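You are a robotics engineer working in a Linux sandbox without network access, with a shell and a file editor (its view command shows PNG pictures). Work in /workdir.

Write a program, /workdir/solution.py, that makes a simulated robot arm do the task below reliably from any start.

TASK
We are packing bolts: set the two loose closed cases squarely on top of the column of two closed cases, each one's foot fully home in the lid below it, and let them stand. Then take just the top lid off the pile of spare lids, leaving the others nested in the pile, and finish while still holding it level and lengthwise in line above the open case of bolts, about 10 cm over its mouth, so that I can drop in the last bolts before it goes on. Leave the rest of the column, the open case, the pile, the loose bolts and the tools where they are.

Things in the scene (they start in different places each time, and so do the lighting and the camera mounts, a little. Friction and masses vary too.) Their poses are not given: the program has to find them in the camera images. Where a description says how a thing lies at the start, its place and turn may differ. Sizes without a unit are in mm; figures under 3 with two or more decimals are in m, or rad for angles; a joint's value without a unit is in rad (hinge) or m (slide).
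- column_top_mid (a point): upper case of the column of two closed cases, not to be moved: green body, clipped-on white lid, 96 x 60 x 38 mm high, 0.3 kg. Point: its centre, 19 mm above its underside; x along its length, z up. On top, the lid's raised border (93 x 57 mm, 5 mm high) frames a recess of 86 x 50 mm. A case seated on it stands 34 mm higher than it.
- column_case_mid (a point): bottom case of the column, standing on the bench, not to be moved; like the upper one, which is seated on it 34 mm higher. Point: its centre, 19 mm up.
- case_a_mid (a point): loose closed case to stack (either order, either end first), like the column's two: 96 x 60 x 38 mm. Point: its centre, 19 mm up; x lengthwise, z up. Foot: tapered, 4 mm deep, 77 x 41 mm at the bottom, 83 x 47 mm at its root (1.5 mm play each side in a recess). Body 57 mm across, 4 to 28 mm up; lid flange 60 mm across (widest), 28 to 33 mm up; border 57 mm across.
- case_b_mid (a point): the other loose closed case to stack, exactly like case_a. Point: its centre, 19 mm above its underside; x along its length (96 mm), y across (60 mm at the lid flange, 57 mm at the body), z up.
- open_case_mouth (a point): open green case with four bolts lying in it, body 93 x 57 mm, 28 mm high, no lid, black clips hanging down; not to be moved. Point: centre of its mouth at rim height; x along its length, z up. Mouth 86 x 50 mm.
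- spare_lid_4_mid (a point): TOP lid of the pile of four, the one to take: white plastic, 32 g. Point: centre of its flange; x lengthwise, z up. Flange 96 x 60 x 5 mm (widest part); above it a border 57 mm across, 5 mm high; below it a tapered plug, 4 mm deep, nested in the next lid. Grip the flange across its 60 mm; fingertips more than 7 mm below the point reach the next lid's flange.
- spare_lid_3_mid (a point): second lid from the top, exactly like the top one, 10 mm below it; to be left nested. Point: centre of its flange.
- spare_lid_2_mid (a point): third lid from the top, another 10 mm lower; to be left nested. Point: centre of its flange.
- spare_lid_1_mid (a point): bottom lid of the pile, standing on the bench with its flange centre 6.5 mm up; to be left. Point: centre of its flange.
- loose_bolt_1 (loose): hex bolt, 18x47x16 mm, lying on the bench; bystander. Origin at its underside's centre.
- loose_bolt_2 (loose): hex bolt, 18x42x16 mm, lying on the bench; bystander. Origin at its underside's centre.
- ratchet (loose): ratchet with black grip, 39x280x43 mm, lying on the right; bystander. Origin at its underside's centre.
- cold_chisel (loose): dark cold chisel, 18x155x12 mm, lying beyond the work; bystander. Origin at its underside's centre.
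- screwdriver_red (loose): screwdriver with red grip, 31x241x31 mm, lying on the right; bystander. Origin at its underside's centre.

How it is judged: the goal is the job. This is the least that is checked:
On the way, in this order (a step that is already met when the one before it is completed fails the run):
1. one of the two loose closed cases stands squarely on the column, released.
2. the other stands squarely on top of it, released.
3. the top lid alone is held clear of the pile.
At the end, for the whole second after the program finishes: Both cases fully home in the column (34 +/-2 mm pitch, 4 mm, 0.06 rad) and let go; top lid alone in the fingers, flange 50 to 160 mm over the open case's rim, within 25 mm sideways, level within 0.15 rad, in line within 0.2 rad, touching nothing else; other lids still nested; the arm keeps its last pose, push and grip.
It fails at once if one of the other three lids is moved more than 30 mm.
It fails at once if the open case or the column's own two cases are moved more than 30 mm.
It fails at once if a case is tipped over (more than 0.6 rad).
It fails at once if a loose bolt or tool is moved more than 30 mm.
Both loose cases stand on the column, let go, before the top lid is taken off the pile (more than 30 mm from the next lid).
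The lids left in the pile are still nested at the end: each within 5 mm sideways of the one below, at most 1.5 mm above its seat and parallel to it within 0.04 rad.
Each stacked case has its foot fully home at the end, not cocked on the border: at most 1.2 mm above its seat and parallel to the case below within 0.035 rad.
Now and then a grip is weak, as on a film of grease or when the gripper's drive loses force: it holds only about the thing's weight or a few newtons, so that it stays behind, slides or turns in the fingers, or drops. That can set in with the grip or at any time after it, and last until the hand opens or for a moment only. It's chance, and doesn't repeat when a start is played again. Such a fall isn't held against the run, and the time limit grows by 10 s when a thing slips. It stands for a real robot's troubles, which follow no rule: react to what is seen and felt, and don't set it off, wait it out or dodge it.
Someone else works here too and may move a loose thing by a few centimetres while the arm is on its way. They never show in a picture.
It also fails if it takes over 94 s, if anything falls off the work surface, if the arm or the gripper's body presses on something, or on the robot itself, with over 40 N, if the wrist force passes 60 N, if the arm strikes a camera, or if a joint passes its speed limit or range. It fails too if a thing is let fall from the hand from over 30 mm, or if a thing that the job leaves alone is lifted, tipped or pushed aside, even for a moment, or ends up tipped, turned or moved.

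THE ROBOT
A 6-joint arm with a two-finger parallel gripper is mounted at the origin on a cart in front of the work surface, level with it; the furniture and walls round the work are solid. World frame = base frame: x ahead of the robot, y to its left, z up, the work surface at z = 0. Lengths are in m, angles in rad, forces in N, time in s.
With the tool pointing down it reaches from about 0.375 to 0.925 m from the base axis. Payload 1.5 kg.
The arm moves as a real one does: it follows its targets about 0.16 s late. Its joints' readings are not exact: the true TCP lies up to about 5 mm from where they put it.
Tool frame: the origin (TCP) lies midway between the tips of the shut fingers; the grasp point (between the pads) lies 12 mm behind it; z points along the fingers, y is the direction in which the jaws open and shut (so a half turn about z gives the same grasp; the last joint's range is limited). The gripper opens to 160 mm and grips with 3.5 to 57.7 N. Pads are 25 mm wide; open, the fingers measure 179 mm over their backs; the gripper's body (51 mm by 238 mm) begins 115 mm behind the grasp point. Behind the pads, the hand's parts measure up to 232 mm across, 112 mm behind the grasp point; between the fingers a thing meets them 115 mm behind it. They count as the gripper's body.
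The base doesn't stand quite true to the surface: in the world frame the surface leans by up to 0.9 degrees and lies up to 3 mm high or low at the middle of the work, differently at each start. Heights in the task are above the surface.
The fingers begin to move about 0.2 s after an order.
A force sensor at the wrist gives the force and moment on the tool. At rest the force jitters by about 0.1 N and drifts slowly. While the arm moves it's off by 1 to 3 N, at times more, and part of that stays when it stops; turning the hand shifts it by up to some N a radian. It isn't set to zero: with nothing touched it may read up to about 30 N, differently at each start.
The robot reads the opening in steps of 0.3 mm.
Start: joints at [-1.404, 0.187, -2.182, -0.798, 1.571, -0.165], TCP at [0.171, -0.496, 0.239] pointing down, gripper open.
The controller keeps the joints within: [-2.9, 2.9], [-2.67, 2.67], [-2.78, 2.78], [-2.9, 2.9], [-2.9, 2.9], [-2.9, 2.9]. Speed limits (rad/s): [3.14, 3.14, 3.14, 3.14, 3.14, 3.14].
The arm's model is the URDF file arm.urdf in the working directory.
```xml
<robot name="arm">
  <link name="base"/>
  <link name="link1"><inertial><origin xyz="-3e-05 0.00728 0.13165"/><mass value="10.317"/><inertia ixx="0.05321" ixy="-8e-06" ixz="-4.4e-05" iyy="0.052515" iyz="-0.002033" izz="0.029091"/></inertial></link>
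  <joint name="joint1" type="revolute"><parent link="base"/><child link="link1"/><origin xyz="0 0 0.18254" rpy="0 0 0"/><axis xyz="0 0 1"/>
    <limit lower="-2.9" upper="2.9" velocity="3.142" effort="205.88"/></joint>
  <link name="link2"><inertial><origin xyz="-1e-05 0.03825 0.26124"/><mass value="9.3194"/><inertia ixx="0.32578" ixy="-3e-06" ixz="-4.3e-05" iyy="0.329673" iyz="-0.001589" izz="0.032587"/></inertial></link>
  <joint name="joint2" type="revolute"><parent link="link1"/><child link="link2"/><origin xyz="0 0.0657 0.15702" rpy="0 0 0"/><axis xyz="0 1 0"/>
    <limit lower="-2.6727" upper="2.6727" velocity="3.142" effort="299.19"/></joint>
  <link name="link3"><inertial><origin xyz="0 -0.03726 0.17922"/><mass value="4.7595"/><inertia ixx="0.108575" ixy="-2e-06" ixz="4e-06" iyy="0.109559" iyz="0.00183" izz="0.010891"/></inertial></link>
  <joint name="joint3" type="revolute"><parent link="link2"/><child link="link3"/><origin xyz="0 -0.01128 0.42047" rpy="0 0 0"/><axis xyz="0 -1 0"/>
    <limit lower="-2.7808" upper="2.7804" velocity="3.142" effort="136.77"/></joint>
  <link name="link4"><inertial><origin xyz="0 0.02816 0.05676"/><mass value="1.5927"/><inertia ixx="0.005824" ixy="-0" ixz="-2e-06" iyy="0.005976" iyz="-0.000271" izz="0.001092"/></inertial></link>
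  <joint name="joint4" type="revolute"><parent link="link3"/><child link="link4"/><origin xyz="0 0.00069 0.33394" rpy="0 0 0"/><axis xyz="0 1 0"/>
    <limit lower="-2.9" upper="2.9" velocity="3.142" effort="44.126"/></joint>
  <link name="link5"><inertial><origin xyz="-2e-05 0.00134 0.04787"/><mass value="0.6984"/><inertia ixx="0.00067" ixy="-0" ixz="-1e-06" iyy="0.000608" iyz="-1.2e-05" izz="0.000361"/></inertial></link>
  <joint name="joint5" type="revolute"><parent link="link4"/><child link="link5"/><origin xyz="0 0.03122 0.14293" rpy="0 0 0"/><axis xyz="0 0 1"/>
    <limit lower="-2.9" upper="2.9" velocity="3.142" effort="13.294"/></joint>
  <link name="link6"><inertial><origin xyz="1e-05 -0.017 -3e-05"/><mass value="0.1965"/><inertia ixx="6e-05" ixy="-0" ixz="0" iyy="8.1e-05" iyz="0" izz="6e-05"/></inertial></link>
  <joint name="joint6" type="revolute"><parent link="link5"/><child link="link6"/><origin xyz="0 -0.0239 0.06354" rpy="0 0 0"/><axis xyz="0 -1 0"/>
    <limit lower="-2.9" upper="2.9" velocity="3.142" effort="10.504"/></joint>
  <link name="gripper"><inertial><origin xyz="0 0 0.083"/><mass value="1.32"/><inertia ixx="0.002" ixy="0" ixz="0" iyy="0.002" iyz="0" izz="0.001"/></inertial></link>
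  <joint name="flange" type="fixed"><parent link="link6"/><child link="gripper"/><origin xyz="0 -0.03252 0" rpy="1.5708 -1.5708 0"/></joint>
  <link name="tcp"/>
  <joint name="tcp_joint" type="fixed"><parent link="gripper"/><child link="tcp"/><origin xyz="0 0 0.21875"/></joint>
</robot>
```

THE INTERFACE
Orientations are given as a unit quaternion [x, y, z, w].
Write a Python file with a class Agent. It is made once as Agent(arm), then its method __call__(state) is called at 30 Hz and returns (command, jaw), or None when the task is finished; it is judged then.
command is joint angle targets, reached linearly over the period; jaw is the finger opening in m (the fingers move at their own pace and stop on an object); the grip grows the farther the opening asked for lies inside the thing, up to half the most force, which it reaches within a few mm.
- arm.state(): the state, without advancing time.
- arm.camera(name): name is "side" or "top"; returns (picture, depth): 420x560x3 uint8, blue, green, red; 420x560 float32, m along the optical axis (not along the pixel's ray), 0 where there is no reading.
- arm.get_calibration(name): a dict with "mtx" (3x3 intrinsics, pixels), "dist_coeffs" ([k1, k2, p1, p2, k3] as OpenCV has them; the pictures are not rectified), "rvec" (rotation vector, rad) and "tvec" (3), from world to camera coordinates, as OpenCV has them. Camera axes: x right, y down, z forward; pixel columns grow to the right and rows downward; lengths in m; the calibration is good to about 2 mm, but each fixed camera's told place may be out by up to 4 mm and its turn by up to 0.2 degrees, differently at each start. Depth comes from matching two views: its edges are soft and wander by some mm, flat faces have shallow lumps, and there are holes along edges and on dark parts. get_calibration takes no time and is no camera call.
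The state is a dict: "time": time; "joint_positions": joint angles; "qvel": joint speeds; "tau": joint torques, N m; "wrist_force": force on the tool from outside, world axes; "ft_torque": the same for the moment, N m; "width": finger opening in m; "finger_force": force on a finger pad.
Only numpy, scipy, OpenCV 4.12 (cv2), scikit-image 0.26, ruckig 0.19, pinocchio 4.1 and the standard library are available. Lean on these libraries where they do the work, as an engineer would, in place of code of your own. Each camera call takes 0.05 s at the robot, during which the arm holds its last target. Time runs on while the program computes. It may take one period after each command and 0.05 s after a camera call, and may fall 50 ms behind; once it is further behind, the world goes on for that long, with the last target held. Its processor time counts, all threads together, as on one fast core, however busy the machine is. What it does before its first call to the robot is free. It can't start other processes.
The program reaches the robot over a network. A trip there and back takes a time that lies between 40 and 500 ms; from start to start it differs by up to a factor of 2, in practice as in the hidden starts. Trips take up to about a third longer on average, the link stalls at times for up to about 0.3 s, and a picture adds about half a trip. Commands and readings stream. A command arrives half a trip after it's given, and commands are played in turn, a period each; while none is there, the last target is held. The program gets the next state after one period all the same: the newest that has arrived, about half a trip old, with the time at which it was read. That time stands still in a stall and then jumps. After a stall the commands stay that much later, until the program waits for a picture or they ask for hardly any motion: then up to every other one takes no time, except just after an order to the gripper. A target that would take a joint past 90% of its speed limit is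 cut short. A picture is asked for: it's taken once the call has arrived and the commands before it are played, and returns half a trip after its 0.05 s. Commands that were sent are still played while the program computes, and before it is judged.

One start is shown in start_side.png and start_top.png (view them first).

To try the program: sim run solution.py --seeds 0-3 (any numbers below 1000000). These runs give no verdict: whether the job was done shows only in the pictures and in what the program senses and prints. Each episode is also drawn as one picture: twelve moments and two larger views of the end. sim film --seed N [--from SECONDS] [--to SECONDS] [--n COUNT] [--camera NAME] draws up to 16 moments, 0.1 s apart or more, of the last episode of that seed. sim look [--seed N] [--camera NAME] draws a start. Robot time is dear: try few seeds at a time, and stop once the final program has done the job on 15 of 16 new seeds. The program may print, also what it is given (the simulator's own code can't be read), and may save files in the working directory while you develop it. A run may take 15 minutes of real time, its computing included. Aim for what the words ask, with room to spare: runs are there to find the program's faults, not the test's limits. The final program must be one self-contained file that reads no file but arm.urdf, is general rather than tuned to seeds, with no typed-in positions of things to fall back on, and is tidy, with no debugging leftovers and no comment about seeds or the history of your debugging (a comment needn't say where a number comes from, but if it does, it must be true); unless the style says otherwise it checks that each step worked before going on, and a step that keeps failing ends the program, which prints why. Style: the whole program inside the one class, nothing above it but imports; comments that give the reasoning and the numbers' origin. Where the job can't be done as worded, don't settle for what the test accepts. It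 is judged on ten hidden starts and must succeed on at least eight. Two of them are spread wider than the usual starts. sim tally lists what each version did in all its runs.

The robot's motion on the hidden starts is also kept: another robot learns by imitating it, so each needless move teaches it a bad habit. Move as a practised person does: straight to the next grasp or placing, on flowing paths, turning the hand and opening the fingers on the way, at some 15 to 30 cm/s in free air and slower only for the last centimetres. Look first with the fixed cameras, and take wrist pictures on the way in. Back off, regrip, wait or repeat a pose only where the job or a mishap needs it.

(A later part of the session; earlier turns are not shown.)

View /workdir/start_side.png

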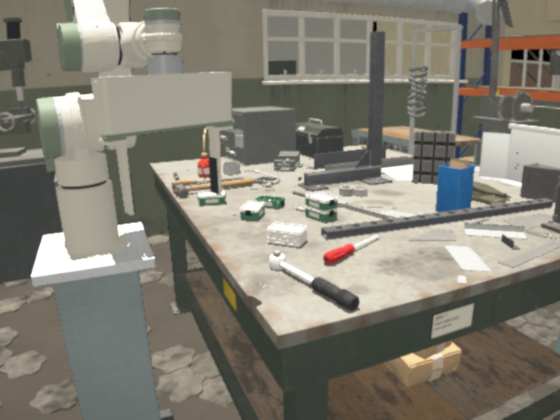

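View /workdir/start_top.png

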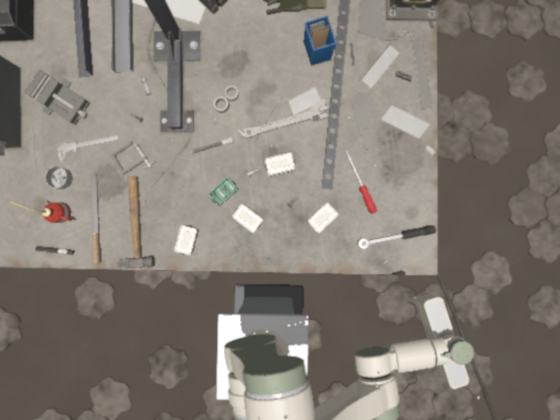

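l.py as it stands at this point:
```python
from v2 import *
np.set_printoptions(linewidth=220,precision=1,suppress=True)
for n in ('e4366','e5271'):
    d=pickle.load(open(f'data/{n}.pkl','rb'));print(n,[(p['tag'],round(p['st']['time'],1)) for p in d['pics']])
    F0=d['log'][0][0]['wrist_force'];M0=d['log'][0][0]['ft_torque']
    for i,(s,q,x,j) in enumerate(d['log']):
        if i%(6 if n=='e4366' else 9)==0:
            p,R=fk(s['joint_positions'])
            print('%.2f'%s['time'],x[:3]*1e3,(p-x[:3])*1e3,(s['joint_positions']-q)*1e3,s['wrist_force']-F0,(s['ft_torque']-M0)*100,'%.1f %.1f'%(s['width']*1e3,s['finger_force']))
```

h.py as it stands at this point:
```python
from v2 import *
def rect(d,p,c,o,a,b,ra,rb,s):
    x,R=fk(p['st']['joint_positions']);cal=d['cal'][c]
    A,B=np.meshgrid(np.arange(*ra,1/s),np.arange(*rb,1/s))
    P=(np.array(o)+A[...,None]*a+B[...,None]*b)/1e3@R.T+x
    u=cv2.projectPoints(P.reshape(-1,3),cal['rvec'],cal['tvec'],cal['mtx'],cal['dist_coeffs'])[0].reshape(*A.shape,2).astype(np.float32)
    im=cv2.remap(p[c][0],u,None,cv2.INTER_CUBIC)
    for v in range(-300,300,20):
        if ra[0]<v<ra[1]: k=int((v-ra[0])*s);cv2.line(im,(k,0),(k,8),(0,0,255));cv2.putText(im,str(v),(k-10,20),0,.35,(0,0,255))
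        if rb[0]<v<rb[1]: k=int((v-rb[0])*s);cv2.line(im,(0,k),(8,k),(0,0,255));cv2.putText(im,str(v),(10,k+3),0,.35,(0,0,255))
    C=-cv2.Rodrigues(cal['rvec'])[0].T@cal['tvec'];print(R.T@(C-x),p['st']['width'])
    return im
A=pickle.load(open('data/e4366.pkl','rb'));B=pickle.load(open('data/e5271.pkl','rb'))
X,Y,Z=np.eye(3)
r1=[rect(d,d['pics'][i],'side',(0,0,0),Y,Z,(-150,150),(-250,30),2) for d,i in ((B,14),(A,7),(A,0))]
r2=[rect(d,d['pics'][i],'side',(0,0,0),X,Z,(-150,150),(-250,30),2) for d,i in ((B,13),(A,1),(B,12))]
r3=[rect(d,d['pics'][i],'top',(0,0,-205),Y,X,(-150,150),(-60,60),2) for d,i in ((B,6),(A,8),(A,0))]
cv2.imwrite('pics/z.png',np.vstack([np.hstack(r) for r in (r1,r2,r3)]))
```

```bash
cd /workdir; cat > part1.py <<'E'
import itertools
from types import SimpleNamespace

import cv2
import numpy as np
import pinocchio as pin
import ruckig


class Agent:
    """Stacks two cases on the column, then holds the top spare lid over the open case.

    A foot finds its recess only from within 4.5 mm, and the lid's flange leaves about as
    much in height, while the cameras and the arm each err by more than that. So one Kalman
    filter holds the errors of both cameras and of the joint readings, the bench's plane and
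    the poses of the five things. It is fed by matching model edges of the things and of the
    hand in both pictures, so that what hand and thing err in common cancels. The last
    millimetres of stacking are done by feel.

    Poses are [x, y, z, roll, pitch, yaw]. A thing's origin is the centre of its underside,
    x lengthwise. The hand's origin is the TCP, with z up the fingers and y across the jaws.
    """

    DT = 1 / 30

    # Sizes from the task's description.
    HALF = np.array([0.048, 0.030])        # lid flange
    HALF_BODY = np.array([0.0465, 0.0285])  # case body and lid border
    PITCH = 0.034                          # from a case to the one seated on it
    RIM = 0.028                            # of the open case
    LID_PITCH = 0.010
    LID_FLANGE = 0.0065                    # flange centre above a lid's underside
    TOOLS = 0.043                          # the tallest bystander

    # Places in the filter's state; each thing adds a pose.
    CAMERA = {"top": slice(0, 6), "side": slice(6, 12)}
    JOINTS = slice(12, 18)
    BENCH = slice(18, 21)                  # height, roll, pitch
    BENCH_MIDDLE = np.array([0.55, 0.0, 0.0])
    THINGS = ("column", "first case", "second case", "lid", "open case")

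    # Spread of a pose before it is fitted: standing flat, or lying anyhow.
    STANDING = np.array([0.01, 0.01, 0.0002, 0.001, 0.001, 0.1])
    ANYHOW = np.array([0.01, 0.01, 0.004, 0.05, 0.04, 0.1])

    def __init__(self, arm):
        cv2.setNumThreads(1)
        self.arm = arm
        self.model = pin.buildModelFromUrdf("arm.urdf")
        self.data = self.model.createData()
        self.tcp = self.model.getFrameId("tcp")
        self.shapes = self.make_shapes()
        self.cameras = {name: self.make_camera(name) for name in self.CAMERA}

        # About half of each stated bound is taken as one standard deviation. A joint error
        # of 2.5 mrad gives the stated few millimetres at the TCP.
        camera = [0.0025] * 3 + [0.002] * 3
        spread = camera * 2 + [0.0025] * 6 + [0.002, 0.008, 0.008] + [1.0] * 6 * len(self.THINGS)
        self.x = np.zeros(len(spread))
        self.cov = np.diag(np.square(spread))
        self.things = {}
        self.hand = SimpleNamespace(name="hand")

        self.state = self.q = self.target = None
        self.jaw = 0.16
        self.script = self.job()

    # ---------------------------------------------------------------- models

    @staticmethod
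    def edge(a, b, face, out, cameras, sign=1, green=False, outline=False):
        """Sample points on the edge a-b of a face with the normal `face`.

        `out` points off the face across the edge. `sign` is +1 if the face is brighter (or
        greener) than what lies beyond. An `outline` edge counts only while it is part of
        the silhouette; it is then the normal of the next face, where that isn't `out`.
        """
        a, b = np.array(a, float), np.array(b, float)
        n = max(1, round(np.linalg.norm(b - a) / 0.005))
        points = a + (np.arange(n)[:, None] + 0.5) / n * (b - a)
        beyond = np.multiply(out, outline) if np.isscalar(outline) else outline
        rest = np.r_[(b - a) / np.linalg.norm(b - a), face, out, beyond, sign, green,
                     "top" in cameras, "side" in cameras]
        return np.c_[points, np.tile(rest, (n, 1))]

    @staticmethod
    def walls(half):
        """A box's four walls: is it a long one, its centre, normal, direction, half length."""
        for axis, way in itertools.product((0, 1), (-1, 1)):
            normal = way * np.eye(3)[axis]
            yield axis == 1, normal * half[axis], normal, np.eye(3)[1 - axis], half[1 - axis]

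    def make_shapes(self):
        """Edge models. What the description doesn't give was measured in the pictures."""
        up, edge = np.eye(3)[2], self.edge
        top, side, both = ("top",), ("side",), ("top", "side")
        case, lid, tub, body, finger = [], [], [], [], []

        def spans(long, half):
            # The black clips cover the middle of a case's ends.
            ends = [(-half + 0.003, -0.013), (0.013, half - 0.003)]
            return [(-half + 0.004, half - 0.004)] if long else ends

        for long, c, n, t, half in self.walls(self.HALF):
            for a, b in spans(long, half):
                case.append(edge(c + a * t + 0.033 * up, c + b * t + 0.033 * up, up, n, top))
                case.append(edge(c + a * t + 0.028 * up, c + b * t + 0.028 * up, n, up, side,
                                 green=True))
            a, b = c - (half - 0.004) * t, c + (half - 0.004) * t
            lid.append(edge(a + 0.009 * up, b + 0.009 * up, up, n, top))
        for long, c, n, t, half in self.walls(self.HALF_BODY):
            a, b = c - (half - 0.004) * t, c + (half - 0.004) * t
            case.append(edge(a + 0.038 * up, b + 0.038 * up, up, n, side, outline=True))
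            lid.append(edge(a + 0.014 * up, b + 0.014 * up, up, n, side, outline=True))
            foot = edge(a + 0.004 * up, b + 0.004 * up, n, -up, side, green=True)
            case.append(foot)
            tub.append(foot)
            for a, b in spans(long, half):
                a, b = c + a * t + self.RIM * up, c + b * t + self.RIM * up
                tub.append(edge(a, b, up, n, both, green=True, outline=True))
                tub.append(edge(a - 0.024 * up, b - 0.024 * up, n, -up, top, green=True))
            for way in (-t, t):
                a = c + half * way
                corner = edge(a + 0.007 * up, a + 0.025 * up, n, way, side, green=True,
                              outline=True)
                case.append(corner)
                tub.append(corner)
                if long:  # the ends of the pale label
                    a = c + 0.026 * way
                    case.append(edge(a + 0.011 * up, a + 0.021 * up, n, way, side, -1, True))

        # The gripper's body is a box with rounded corners. The wrist hides the middle of its
        # top, and one flank bulges there, so only the outer parts are used.
        half_body, radius, low, high = np.array([0.0255, 0.119]), 0.014, 0.130, 0.216
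        for long, c, n, t, half in self.walls(half_body):
            reach = half - radius
            for a, b in [(-reach, reach)] if long else [(-reach, -0.05), (0.05, reach)]:
                a, b = c + a * t, c + b * t
                body.append(edge(a + high * up, b + high * up, up, n, top))
                body.append(edge(a + high * up, b + high * up, up, n, side, outline=True))
                body.append(edge(a + low * up, b + low * up, n, -up, side))
        for angle in (np.arange(24) + 0.5) * np.pi / 12:
            n0, n, n1 = (np.array([np.cos(angle + d), np.sin(angle + d), 0])
                         for d in (-np.pi / 24, 0, np.pi / 24))
            a = np.r_[np.sign(n[:2]) * (half_body - radius), 0] + radius * n
            a, b = a + (low + 0.008) * up, a + (high - 0.008) * up
            body.append(edge(a, b, n0, n, side, outline=n1))
            body.append(edge(a, b, n1, n, side, outline=n0))

        # A finger, from the centre of its pad's tip, with y towards its back. The pad is dark.
        thick, pad = 0.0095, 0.067
        for long, c, n, t, half in self.walls((0.0125, thick / 2)):
            c = c + [0, thick / 2, 0]
            sign = -1 if n[1] < 0 else 1
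            a, b = c - (half - 0.002) * t, c + (half - 0.002) * t
            if long:
                finger.append(edge(a, b, n, -up, side, sign))
            if sign < 0:
                finger.append(edge(a + pad * up, b + pad * up, n, up, side, -1))
            for way in (-t, t):
                a = c + half * way
                finger.append(edge(a + (pad + 0.004) * up, a + 0.105 * up, n, way, side,
                                   outline=True))
                if long:
                    finger.append(edge(a + 0.004 * up, a + (pad - 0.004) * up, n, way, side,
                                       sign, outline=sign > 0))

        def shape(edges, half, low, high):
            rows = np.vstack(edges)
            return SimpleNamespace(
                point=rows[:, 0:3], along=rows[:, 3:6], face=rows[:, 6:9], out=rows[:, 9:12],
                beyond=rows[:, 12:15], sign=rows[:, 15], green=rows[:, 16] > 0,
                seen_by={"top": rows[:, 17] > 0, "side": rows[:, 18] > 0},
                edge=np.repeat(np.arange(len(edges)), [len(e) for e in edges]),
                box=np.array([[-half[0], -half[1], low], [half[0], half[1], high]]))

        shapes = {"case": shape(case, self.HALF, 0.004, 0.038),
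                  "lid": shape(lid, self.HALF, 0.004, 0.014),
                  "tub": shape(tub, self.HALF_BODY, 0.004, self.RIM),
                  "body": shape(body, half_body, 0.120, high),
                  "finger": shape(finger, (0.0125, 0), 0, 0.120)}
        shapes["finger"].box[1, 1] = thick
        return shapes

    def make_camera(self, name):
        told = self.arm.get_calibration(name)
        mtx, dist = np.array(told["mtx"], float), np.array(told["dist_coeffs"], float)
        pose = pin.SE3(pin.exp3(np.ravel(told["rvec"])), np.ravel(told["tvec"])).inverse()
        pixels = np.dstack(np.meshgrid(np.arange(560.0), np.arange(420.0)))
        rays = cv2.undistortPoints(pixels.reshape(-1, 1, 2), mtx, dist).reshape(420, 560, 2)
        rays = np.dstack([rays, np.ones((420, 560))]).astype(np.float32)
        return SimpleNamespace(mtx=mtx, dist=dist, pose=pose, rays=rays)

    # ---------------------------------------------------------------- geometry

    FLIP = pin.SE3(np.diag([1.0, -1.0, -1.0]), np.zeros(3))  # tool frame to hand frame

    @staticmethod
    def se3(pose):
        pose = np.asarray(pose, float)
        return pin.SE3(pin.rpy.rpyToMatrix(pose[3:]), pose[:3])

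    @staticmethod
    def six(frame):
        return np.r_[frame.translation, pin.rpy.matrixToRpy(frame.rotation)]

    @staticmethod
    def carry(frame, points):
        return points @ frame.rotation.T + frame.translation

    @staticmethod
    def wrap(angle):
        """Things and jaws look the same after a half turn."""
        return (angle + np.pi / 2) % np.pi - np.pi / 2

    @staticmethod
    def twists(axes, centre):
        """World twists of shifts along three axes and of turns about them through a centre."""
        return np.block([[axes, pin.skew(centre) @ axes], [np.zeros((3, 3)), axes]])

    def forward(self, q):
        pin.framesForwardKinematics(self.model, self.data, q)
        return self.data.oMf[self.tcp] * self.FLIP

    def inverse(self, frame, q):
        """Newton steps from q, which keep the arm in its present posture."""
        for _ in range(30):
            error = pin.log6(self.forward(q).actInv(frame)).vector
            if np.abs(error).max() < 1e-6:
                break
            jac = pin.computeFrameJacobian(self.model, self.data, q, self.tcp, pin.LOCAL)
            step = np.linalg.solve(self.FLIP.action @ jac, error)
            q = q + step * min(1.0, 0.4 / np.abs(step).max())
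        return q

    def bench(self):
        height, roll, pitch = self.x[self.BENCH]
        turn = pin.rpy.rpyToMatrix(roll, pitch, 0.0)
        return pin.SE3(turn, self.BENCH_MIDDLE - turn @ self.BENCH_MIDDLE + [0, 0, height])

    def camera_pose(self, name):
        told, error = self.cameras[name].pose, self.x[self.CAMERA[name]]
        return pin.SE3(pin.exp3(error[3:]) @ told.rotation, told.translation + error[:3])

    def locate(self, body, q):
        """World frame of the hand or a thing, and its twist per unit of each filter state."""
        twist = np.zeros((6, len(self.x)))
        if body is self.hand or body.held:
            q = q + self.x[self.JOINTS]
            frame = self.forward(q)
            twist[:, self.JOINTS] = pin.computeFrameJacobian(
                self.model, self.data, q, self.tcp, pin.WORLD)
        else:
            frame = self.bench()
            twist[:, self.BENCH] = self.twists(np.eye(3), self.BENCH_MIDDLE)[:, 2:5]
        if body is not self.hand:
            pose, axes = self.x[body.slot], frame.rotation
            frame = frame * self.se3(pose)
            own = self.twists(axes, frame.translation)
            own[:, 3:] = own[:, 3:] @ pin.rpy.computeRpyJacobian(pose[3:], pin.WORLD)
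            twist[:, body.slot] = own
        return frame, twist

    def parts(self, body, frame, width):
        if body is not self.hand:
            return [(body.shape, frame)]
        return [(self.shapes["body"], frame)] + [
            (self.shapes["finger"], frame * self.se3([0, way * width / 2, 0, 0, 0, turn]))
            for way, turn in ((1, 0), (-1, np.pi))]

    def project(self, name, points):
        """Pixels, their derivatives by the world points, and depths."""
        camera, pose = self.cameras[name], self.camera_pose(name)
        local = self.carry(pose.inverse(), points)
        pixels, jac = cv2.projectPoints(local, np.zeros(3), np.zeros(3), camera.mtx, camera.dist)
        return pixels[:, 0], jac[:, 3:6].reshape(-1, 2, 3) @ pose.rotation.T, local[:, 2]

    @staticmethod
    def read(image, pixels, how=cv2.INTER_LINEAR):
        return cv2.remap(image, pixels.astype(np.float32), None, how,
                         borderMode=cv2.BORDER_REPLICATE)

    def blocked(self, points, eye, frame, box):
        """Which points a box hides from the eye (slab test)."""
        back = frame.inverse()
        points = self.carry(back, points)
        times = (box[:, None] - points) / (back.act(eye) - points + 1e-12)
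        return np.maximum(times.min(0).max(1), 0) < times.max(0).min(1)

    # ---------------------------------------------------------------- the filter

    def assume(self, thing, pose, spread):
        """Forget what was known of a thing's pose and start again from a guess."""
        self.x[thing.slot] = pose
        self.cov[thing.slot, :] = 0
        self.cov[:, thing.slot] = 0
        self.cov[thing.slot, thing.slot] = np.diag(np.square(spread))

    def pose(self, thing):
        return self.x[thing.slot].copy()

    def snap(self, name):
        """A picture, prepared for edge matching, with the arm's readings at that time."""
        picture, depth = self.arm.camera(name)
        self.state = self.arm.state()
        colour = picture.astype(np.float32)
        # Green minus red picks out the cases' bodies against bench, wall and hand alike.
        return SimpleNamespace(
            name=name, grey=cv2.cvtColor(colour, cv2.COLOR_BGR2GRAY),
            green=np.maximum(colour[..., 1] - colour[..., 2], -15), depth=depth,
            nearest=cv2.erode(np.where(depth > 0, depth, np.float32(9)), np.ones((5, 5))),
            q=np.array(self.state["joint_positions"]), width=self.state["width"])

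    def in_sight(self, view, body, points, own=None):
        """Which world points of a body neither a known box nor something nearer hides."""
        eye = self.camera_pose(view.name).translation
        pixels, _, depth = self.project(view.name, points)
        clear = np.all((pixels > 5) & (pixels < [554, 414]), axis=1)
        # Depth is soft and biased, so only what is much nearer counts as in front.
        clear &= self.read(view.nearest, pixels[None], cv2.INTER_NEAREST)[0] > depth - 0.09
        margin = np.array([[-0.003], [0.003]])  # about a pixel of blur
        for other in [self.hand, *self.things.values()]:
            frame = self.locate(other, view.q)[0]
            for index, (shape, place) in enumerate(self.parts(other, frame, view.width)):
                if other is body and own in (None, index):
                    continue
                box = shape.box + margin
                if other is not self.hand and other is not body:
                    box[0, 2] -= other.below
                clear &= ~self.blocked(points, eye, place, box)
        return clear

    def visible(self, view, body):
        """For each part of a body, the indices of the edge samples that a view shows."""
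        eye = self.camera_pose(view.name).translation
        chosen = []
        for index, (shape, frame) in enumerate(
                self.parts(body, self.locate(body, view.q)[0], view.width)):
            ray = frame.actInv(eye) - shape.point
            ray /= np.linalg.norm(ray, axis=1, keepdims=True)
            # A face seen at a grazing angle is too thin to tell its edges apart, except
            # that the silhouette is an edge whichever face it belongs to.
            least = np.where(shape.beyond.any(1), 0, 0.3)
            keep = np.flatnonzero(shape.seen_by[view.name] & ((shape.face * ray).sum(1) > least)
                                  & ((shape.beyond * ray).sum(1) <= 0))
            if len(keep):
                keep = keep[self.in_sight(view, body, self.carry(frame, shape.point[keep]), index)]
            chosen.append(keep)
        return chosen

    def samples(self, view, body, chosen):
        """The chosen samples in the picture; `normal` points to the darker side."""
        frame, twist = self.locate(body, view.q)
        rows = [np.c_[self.carry(place, shape.point[keep]), shape.along[keep] @ place.rotation.T,
                      shape.out[keep] @ place.rotation.T, shape.sign[keep], shape.green[keep],
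                      shape.edge[keep] + 200 * index]
                for index, ((shape, place), keep)
                in enumerate(zip(self.parts(body, frame, view.width), chosen))]
        rows = np.vstack(rows)
        point = rows[:, :3]
        pixel, jac, _ = self.project(view.name, point)
        normal = np.einsum("nij,nj->ni", jac, rows[:, 3:6])[:, ::-1] * [1, -1]
        normal /= np.linalg.norm(normal, axis=1, keepdims=True)
        outward = np.einsum("ni,nij,nj->n", normal, jac, rows[:, 6:9])
        normal *= (np.sign(outward) * rows[:, 9])[:, None]
        twist[:, self.CAMERA[view.name]] -= self.twists(
            np.eye(3), self.camera_pose(view.name).translation)
        return SimpleNamespace(point=point, pixel=pixel, jac=jac, normal=normal, twist=twist,
                               green=rows[:, 10] > 0, edge=rows[:, 11].astype(int))

    def contrast(self, view, found, pixels):
        """The fall in grey or green over one pixel across each sample's edge.

        It is scaled so that 1 is a clear edge: the green channel has a third of the range.
        """
        fall = np.zeros(pixels.shape[:2], np.float32)
        for rows, image, clear in ((found.green, view.green, 8), (~found.green, view.grey, 20)):
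            if rows.any():
                at, half = pixels[rows], found.normal[rows, None] / 2
                fall[rows] = (self.read(image, at - half, cv2.INTER_CUBIC)
                              - self.read(image, at + half, cv2.INTER_CUBIC)) / clear
        return fall

    def match(self, view, body, chosen, radius):
        """How far off each sample's edge lies (px), the derivative of that, and its weight."""
        found = self.samples(view, body, chosen)
        steps = np.arange(-radius - 0.5, radius + 0.6, 0.5)
        fall = self.contrast(view, found,
                             found.pixel[:, None] + steps[:, None] * found.normal[:, None])
        left, mid, right = fall[:, :-2], fall[:, 1:-1], fall[:, 2:]
        peaks = np.where((mid >= left) & (mid > right) & (mid > 0.35), mid, 0)
        best = (np.sqrt(peaks) * np.exp(-0.5 * (steps[1:-1] / radius) ** 2)).argmax(1)
        left, mid, right, peak = (a[np.arange(len(best)), best] for a in (left, mid, right, peaks))
        offset = steps[best + 1] + 0.25 * (right - left) / np.maximum(2 * mid - left - right, 1e-6)
        pull = np.einsum("ni,nij->nj", found.normal, found.jac)
        jac = np.c_[pull, np.cross(found.point, pull)] @ found.twist
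        # Samples of one edge share most of their error (stair steps, model, shading), so a
        # whole edge is trusted to a quarter of a pixel, however long it is.
        count = np.bincount(found.edge)[found.edge]
        weight = np.minimum(peak, 1) / (0.3 ** 2 + count * 0.25 ** 2)
        return np.where(peak > 0, offset, 9.0), jac, weight

    def fit(self, views, bodies, radii=(3, 2, 1.5)):
        """Iterated, outlier-proof filter update.

        Returns, per body and camera, the number of samples in sight and of those matched.
        """
        pairs = [(view, body, self.visible(view, body)) for view in views for body in bodies]
        pairs = [pair for pair in pairs if sum(map(len, pair[2]))]
        tally = {(body.name, view.name): (0, 0) for view in views for body in bodies}
        if not pairs:
            return tally
        prior, information = self.x.copy(), np.linalg.inv(self.cov)
        for radius in radii:
            matches = [self.match(*pair, radius) for pair in pairs]
            offset, jac, weight = (np.concatenate(part) for part in zip(*matches))
            step = np.zeros_like(prior)
            for scale in np.array([0.8, 0.6, 0.45, 0.35]) * radius:
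                trust = weight / (1 + ((offset - jac @ step) / scale) ** 2)
                gained = information + (jac.T * trust) @ jac
                step = np.linalg.solve(gained, jac.T @ (trust * offset)
                                       + information @ (prior - self.x))
            self.x += step
        self.cov = np.linalg.inv(gained)
        for (view, body, _), (offset, jac, _) in zip(pairs, matches):
            tally[body.name, view.name] = len(offset), int(np.sum(np.abs(offset - jac @ step) < 0.8))
        return tally

    def search(self, views, thing, shifts, turns):
        """Try a thing at shifted and turned poses and keep the one with the best edges.

        Returns its score and that of the pose it had, 1 meaning that all edges are clear.
        """
        start, scores = self.pose(thing), np.zeros((len(turns), len(shifts)))
        pairs = [(view, self.visible(view, thing)) for view in views]
        pairs = [(view, chosen) for view, chosen in pairs if len(chosen[0])]
        for row, turn in zip(scores, turns):
            self.x[thing.slot] = start + np.r_[0, 0, 0, turn]
            for view, chosen in pairs:
                found = self.samples(view, thing, chosen)
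                moves = found.jac @ found.twist[:3, thing.slot][:, :3] @ shifts.T
                fall = self.contrast(view, found, found.pixel[:, None] + moves.transpose(0, 2, 1))
                row += np.tanh(np.maximum(fall, 0)).sum(0)
        scores /= max(1, sum(len(chosen[0]) for _, chosen in pairs))
        before = scores[np.abs(turns).sum(1).argmin(), np.abs(shifts).sum(1).argmin()]
        turn, shift = np.unravel_index(scores.argmax(), scores.shape)
        self.x[thing.slot] = start + np.r_[shifts[shift], turns[turn]]
        return scores.max(), before

    @staticmethod
    def grid(*axes):
        return np.array(list(itertools.product(*axes)), float)

    # ---------------------------------------------------------------- finding things

    def relief(self, view):
        """Heights above the bench in the top view, over the part that the arm can reach."""
        pose = self.bench().actInv(self.camera_pose("top"))
        eye = pose.translation.astype(np.float32)
        rays = self.cameras["top"].rays @ pose.rotation.T.astype(np.float32)
        ground = eye[:2] - rays[..., :2] * (eye[2] / rays[..., 2:])
        reach = np.hypot(ground[..., 0], ground[..., 1])
        area = (reach < 0.95) & (ground[..., 0] > 0.25)
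        left, top, width, height = cv2.boundingRect(area.astype(np.uint8))
        crop = np.s_[top:top + height, left:left + width]
        rays, ground, area, depth = rays[crop], ground[crop], area[crop], view.depth[crop]
        z = eye[2] + rays[..., 2] * depth
        # Depth is off by a centimetre or so as a whole: take heights from the bench in it.
        basis = np.dstack([ground, np.ones_like(z)])
        flat = area & (np.abs(z) < 0.04)
        points, heights = basis[flat][::7], z[flat][::7]
        plane = np.array([0, 0, np.median(heights)])
        for limit in (0.012, 0.008, 0.008):
            near = np.abs(heights - points @ plane) < limit
            plane = np.linalg.lstsq(points[near], heights[near], rcond=None)[0]
        z = (z - basis @ plane).astype(np.float32)
        grey = view.grey[crop] / np.median(view.grey[crop][flat])
        green = view.green[crop] - np.median(view.green[crop][flat])
        # Anything higher than the finished column is the arm, which hides what is below.
        arm = cv2.dilate(((z > 0.17) & (depth > 0)).astype(np.uint8), np.ones((7, 7))) > 0
        return SimpleNamespace(z=z, grey=grey, green=green, eye=eye, rays=rays, ground=ground,
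                               area=area, arm=arm, known=(depth > 0) & ~arm, plane=plane)

    def blobs(self, relief, feature, near=None, radius=None):
        """Lid-sized rectangles in a feature map (0 to 1), best first, by a matched filter."""
        where = relief.area
        if near is not None:
            where = where & (np.linalg.norm(relief.ground - near, axis=2) < radius)
        left, top, width, height = cv2.boundingRect(
            cv2.dilate(where.astype(np.uint8), np.ones((41, 41))))
        crop = np.s_[top:top + height, left:left + width]
        signed = np.where(relief.known, 2 * feature - 1, 0)[crop].astype(np.float32)
        row, column = top + height // 2, left + width // 2
        per_pixel = np.stack([relief.ground[row, column + 1], relief.ground[row + 1, column]])
        per_pixel = (per_pixel - relief.ground[row, column]) * (1 - 0.05 / relief.eye[2])
        offsets = np.dstack(np.meshgrid(np.arange(-20, 21), np.arange(-20, 21))) @ per_pixel
        yaws = np.arange(16) * np.pi / 16
        scores, insides = [], []
        for yaw in yaws:
            local = offsets @ pin.rpy.rpyToMatrix(0, 0, yaw)[:2, :2]
            outside = (np.abs(local) - self.HALF).max(2)
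            inside, ring = outside < 0, (outside > 0.002) & (outside < 0.014)
            kernel = (inside / inside.sum() - ring / ring.sum()) / 2
            scores.append(cv2.filter2D(signed, -1, kernel.astype(np.float32)))
            insides.append(outside < -0.006)
        scores = np.array(scores)
        best = np.where(where[crop], scores.max(0), 0)
        best[:20], best[-20:], best[:, :20], best[:, -20:] = 0, 0, 0, 0
        found = []
        while len(found) < 12 and best.max() > 0.25:
            v, u = np.unravel_index(best.argmax(), best.shape)
            turn = scores[:, v, u].argmax()
            patch = np.s_[top + v - 20:top + v + 21, left + u - 20:left + u + 21]
            inside = insides[turn] & relief.known[patch]
            if inside.any():
                height, grey, green = (float(np.median(a[patch][inside]))
                                       for a in (relief.z, relief.grey, relief.green))
                ray = relief.rays[top + v, left + u]
                found.append(SimpleNamespace(
                    score=best[v, u], yaw=yaws[turn], height=height, grey=grey, green=green,
                    xy=(relief.eye + ray * (height - relief.eye[2]) / ray[2])[:2]))
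            cv2.circle(best, (int(u), int(v)), 14, 0, -1)
        return found

    @staticmethod
    def lid_likeness(relief, height):
        """Raised to near a height, and bright. A shadow takes away only the second cue."""
        raised = np.clip((relief.z - height + 0.024) / 0.016, 0, 1)
        white = np.clip((relief.grey - 1.08) / 0.14, 0, 1)
        return 0.65 * raised + 0.35 * white

    def add_thing(self, name, shape, blob, z=0.0):
        """`below` is the height of what it rests on and brings along: a case, or three lids."""
        start = self.BENCH.stop + 6 * self.THINGS.index(name)
        thing = SimpleNamespace(name=name, shape=self.shapes[shape], held=False, below=z,
                                slot=slice(start, start + 6))
        self.things[name] = thing
        self.assume(thing, [*blob.xy, z, 0, 0, blob.yaw], self.STANDING)

    def sharpen(self, views, thing):
        """From the matched filter's few millimetres and 0.1 rad to within the fit's reach."""
        steps = np.arange(-4, 5) * 0.002
        turns = self.grid([0], [0], np.arange(-3, 4) * 0.06)
        return self.search(views, thing, self.grid(steps, steps, [0]), turns)[0]

    def survey(self, top, side):
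        """Find the five things and tell them apart."""
        relief = self.relief(top)
        lids = [blob for blob in self.blobs(relief, self.lid_likeness(relief, 0.035))
                if 0.022 < blob.height < 0.09 and blob.grey > 0.75 and abs(blob.green) < 15][:4]
        green = cv2.morphologyEx(np.clip((relief.green - 8) / 12, 0, 1), cv2.MORPH_CLOSE,
                                 np.ones((5, 5)))
        tubs = [blob for blob in self.blobs(relief, green) if blob.height < 0.04]
        if len(lids) < 4 or not tubs or max(blob.height for blob in lids) < 0.053:
            raise RuntimeError("the column, two cases, the pile and the open case "
                               "are not all to be seen")
        lids.sort(key=lambda blob: blob.height)
        self.add_thing("column", "case", lids.pop(), self.PITCH)
        self.add_thing("open case", "tub", tubs[0])
        names = ("first case", "second case", "lid")
        for name, blob in zip(names, lids):
            self.add_thing(name, "case", blob)

        # The pile is the one whose walls aren't green. Where the side camera can't see the
        # walls, its 6 mm of extra height decides.
        walls = np.array([c + way * (half - 0.010) * t + [0, 0, z]
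                          for _, c, _, t, half in self.walls(self.HALF_BODY)
                          for way in (-1, 1) for z in (0.010, 0.016, 0.022)])
        normals = np.repeat([n for _, _, n, _, _ in self.walls(self.HALF_BODY)], 6, axis=0)
        evidence = []
        for name, blob in zip(names, lids):
            thing = self.things[name]
            self.sharpen([top], thing)
            blob.xy, blob.yaw = self.pose(thing)[:2], self.pose(thing)[5]
            frame = self.locate(thing, side.q)[0]
            ray = frame.actInv(self.camera_pose("side").translation)
            points = self.carry(frame, walls[normals @ ray > 0.4 * np.linalg.norm(ray)])
            greens = self.read(side.green, self.project("side", points)[0][None])[0]
            votes = np.where(greens > 12, -1, 1)[self.in_sight(side, thing, points)]
            evidence.append(votes.sum() / (len(votes) + 1) + blob.height / 0.02)
        self.add_thing("lid", "lid", lids.pop(int(np.argmax(evidence))), 3 * self.LID_PITCH)

        # Both cases go to the same place, so the shortest way begins with this one.
        start, column = self.forward(side.q).translation[:2], self.pose(self.things["column"])[:2]
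        lids.sort(key=lambda b: np.linalg.norm(b.xy - start) - np.linalg.norm(b.xy - column))
        for name, blob in zip(names, lids):
            self.add_thing(name, "case", blob)
        for name in ("column", "open case"):
            self.sharpen([top], self.things[name])
        return self.fit([top, side], [self.hand, *self.things.values()], (4, 4, 3, 2, 1.5))
E
cat > off.py <<'E'
import pickle,numpy as np,cv2,time,sys
np.set_printoptions(linewidth=200,precision=1,suppress=True)
src=open(sys.argv[1] if len(sys.argv)>1 and sys.argv[1].endswith('.py') else 'part1.py').read()
ns={};exec(src,ns);Agent=ns['Agent']
if not hasattr(Agent,'job'): Agent.job=lambda s:None
class Fake:
    def __init__(s,d): s.d=d;s.i=0
    def get_calibration(s,n): return s.d['cal'][n]
    def camera(s,n): return s.d['pics'][s.i][n]
    def state(s): return s.d['pics'][s.i]['st']
def load(n):
    d=pickle.load(open(f'data/{n}.pkl','rb'))
    if 'pics' not in d: d['pics']=[dict(top=d['top'][0],side=d['side'][0],st=d['log'][0],tag='start')]
    f=Fake(d);return Agent(f),f
def draw(a,f,v,bodies,z=6):
    S=[];
    for b in bodies:
        ch=a.visible(v,b)
        if sum(map(len,ch)): S.append((a.samples(v,b,ch),a.match(v,b,ch,1.5)[0]))
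    P=np.vstack([s.pixel for s,_ in S]);lo=np.maximum(P.min(0).astype(int)-8,0);hi=P.max(0).astype(int)+8
    im=cv2.resize(f.camera(v.name)[0][lo[1]:hi[1],lo[0]:hi[0]],None,fx=z,fy=z,interpolation=cv2.INTER_CUBIC)
    for s,o in S:
        for p,r in zip(s.pixel,o):
            cv2.circle(im,tuple(((p-lo+.5)*z-.5).round().astype(int).tolist()),1,(255,0,0) if abs(r)<.8 else (0,0,255),-1)
    return im
def tile(ims,n):
    h=max(i.shape[0] for i in ims);w=max(i.shape[1] for i in ims)
    ims=[cv2.copyMakeBorder(i,0,h-i.shape[0],0,w-i.shape[1],0) for i in ims];ims+=[ims[0]*0]*(-len(ims)%n)
    return np.vstack([np.hstack(ims[i:i+n]) for i in range(0,len(ims),n)])
if __name__=='__main__':
    ims=[]
    for n in ('s0','s1','s2','s3'):
        a,f=load(n);t=time.process_time();top,side=a.snap('top'),a.snap('side');r=a.survey(top,side);print(n,time.process_time()-t,r)
        sd=np.sqrt(np.diag(a.cov))
        print((a.x[:21]*1e3));print(sd[:21]*1e3)
        for k,th in a.things.items(): print(k,a.pose(th)*1e3)
        print('depthplane',a.relief(top).plane*1e3)
        ims+=[draw(a,f,v,a.things.values(),4.5) for v in (top,side)]
    cv2.imwrite('pics/z.png',tile(ims,2))
E
python off.py
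```

View /workdir/pics/z.png

```text
s0 0.28000497 {('hand', 'top'): (51, 43), ('column', 'top'): (48, 48), ('open case', 'top'): (29, 29), ('first case', 'top'): (48, 47), ('second case', 'top'): (48, 47), ('lid', 'top'): (56, 56), ('hand', 'side'): (131, 86), ('column', 'side'): (74, 64), ('open case', 'side'): (48, 44), ('first case', 'side'): (51, 38), ('second case', 'side'): (74, 65), ('lid', 'side'): (17, 16)}
[-0.9 -1.4 -2.2  0.5  1.3  1.3  0.2  2.8  1.9 -0.5 -0.1 -0.8 -0.5  0.1  0.7 -1.6 -0.9  1.3  3.3 10.  -8.5]
[1.9 1.9 2.  1.4 1.3 1.3 1.4 1.6 1.6 1.5 1.6 1.3 1.9 2.  2.  2.4 1.9 2.3 1.4 2.  4.5]
column [ 643.7  -79.    34.    -0.     0.  2677. ]
open case [ 458.6  134.3   -0.     0.     0.  -136.5]
first case [ 569.1 -346.1   -0.    -0.    -0.1  903.8]
second case [ 571.   302.5   -0.    -0.    -0.  2722.9]
lid [ 455.7  300.9   30.    -0.    -0.  1371.1]
depthplane [-8.4 -1.7 13.1]
s1 0.35255923999999994 {('hand', 'top'): (51, 49), ('column', 'top'): (48, 48), ('open case', 'top'): (23, 22), ('first case', 'top'): (48, 48), ('second case', 'top'): (48, 48), ('lid', 'top'): (56, 56), ('hand', 'side'): (154, 119), ('column', 'side'): (90, 86), ('open case', 'side'): (25, 22), ('first case', 'side'): (37, 37), ('second case', 'side'): (73, 63), ('lid', 'side'): (27, 25)}
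[ 0.5 -3.2  0.  -1.7 -0.8  1.2 -0.5  3.4  0.7  1.4  0.6  1.4 -1.1 -1.4  1.  -2.1 -1.1  1.2  1.5 -2.3  2.4]
[1.9 1.9 2.1 1.4 1.3 1.4 1.4 1.4 1.6 1.5 1.6 1.4 1.9 2.  2.  2.4 1.8 2.3 1.4 2.7 3.7]
column [ 538.5 -120.5   34.1   -0.    -0.1 1660.5]
open case [ 541.    26.9   -0.    -0.     0.  1906.4]
first case [ 407.1  244.4    0.     0.     0.  1324.4]
second case [ 574.4  174.2   -0.    -0.    -0.1 1901.9]
lid [ 683.2  -26.7   30.    -0.     0.  2547.6]
depthplane [-5.7  2.3 -1.2]
s2 0.33524806000000007 {('hand', 'top'): (52, 51), ('column', 'top'): (48, 48), ('open case', 'top'): (23, 21), ('first case', 'top'): (48, 48), ('second case', 'top'): (48, 48), ('lid', 'top'): (56, 45), ('hand', 'side'): (130, 89), ('column', 'side'): (90, 76), ('open case', 'side'): (56, 52), ('first case', 'side'): (74, 66), ('second case', 'side'): (69, 55), ('lid', 'side'): (37, 30)}
[-1.5 -1.3 -1.8  0.   1.3  1.4  1.2  3.7  0.2 -1.1  1.2 -1.5 -0.8 -0.3  1.4 -1.8  0.7  1.3  3.4  8.3 -1.6]
[1.9 1.9 2.1 1.4 1.3 1.4 1.4 1.6 1.6 1.5 1.6 1.4 1.9 2.  2.  2.4 1.9 2.3 1.4 2.6 3.7]
column [ 421.3  -94.2   34.    -0.    -0.1 1777.7]
open case [582.8 310.6  -0.    0.    0.  682.7]
first case [ 633.   -40.4   -0.    -0.1   -0.  2752.5]
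second case [ 654.3  182.1    0.    -0.    -0.  2577.1]
lid [ 418.6 -244.5   30.     0.     0.  2828.3]
depthplane [ 1.5  4.6 -6. ]
s3 0.33118316000000014 {('hand', 'top'): (51, 49), ('column', 'top'): (48, 47), ('open case', 'top'): (23, 23), ('first case', 'top'): (48, 48), ('second case', 'top'): (48, 47), ('lid', 'top'): (56, 55), ('hand', 'side'): (131, 85), ('column', 'side'): (90, 70), ('open case', 'side'): (41, 38), ('first case', 'side'): (74, 59), ('second case', 'side'): (80, 66), ('lid', 'side'): (27, 25)}
[ -0.5   0.4  -2.2   1.1  -0.4  -1.4   1.1   2.3   2.3   1.9   1.1   1.1  -1.4  -1.4   2.7  -2.1  -0.2   0.5   0.2   1.1 -10. ]
[1.9 1.9 2.1 1.4 1.3 1.4 1.4 1.6 1.6 1.5 1.6 1.4 1.9 2.  2.  2.4 1.9 2.3 1.4 2.  3.1]
column [683.4 169.8  34.   -0.   -0.  -92.8]
open case [703.7  -7.6  -0.    0.   -0.  915.2]
first case [ 526.9 -337.5   -0.    -0.1   -0.  2541. ]
second case [462.2 295.9  -0.    0.   -0.  424.2]
lid [ 555.5   44.6   30.    -0.    -0.  1261.1]
depthplane [ 5.9  2.4 -8.7]
```

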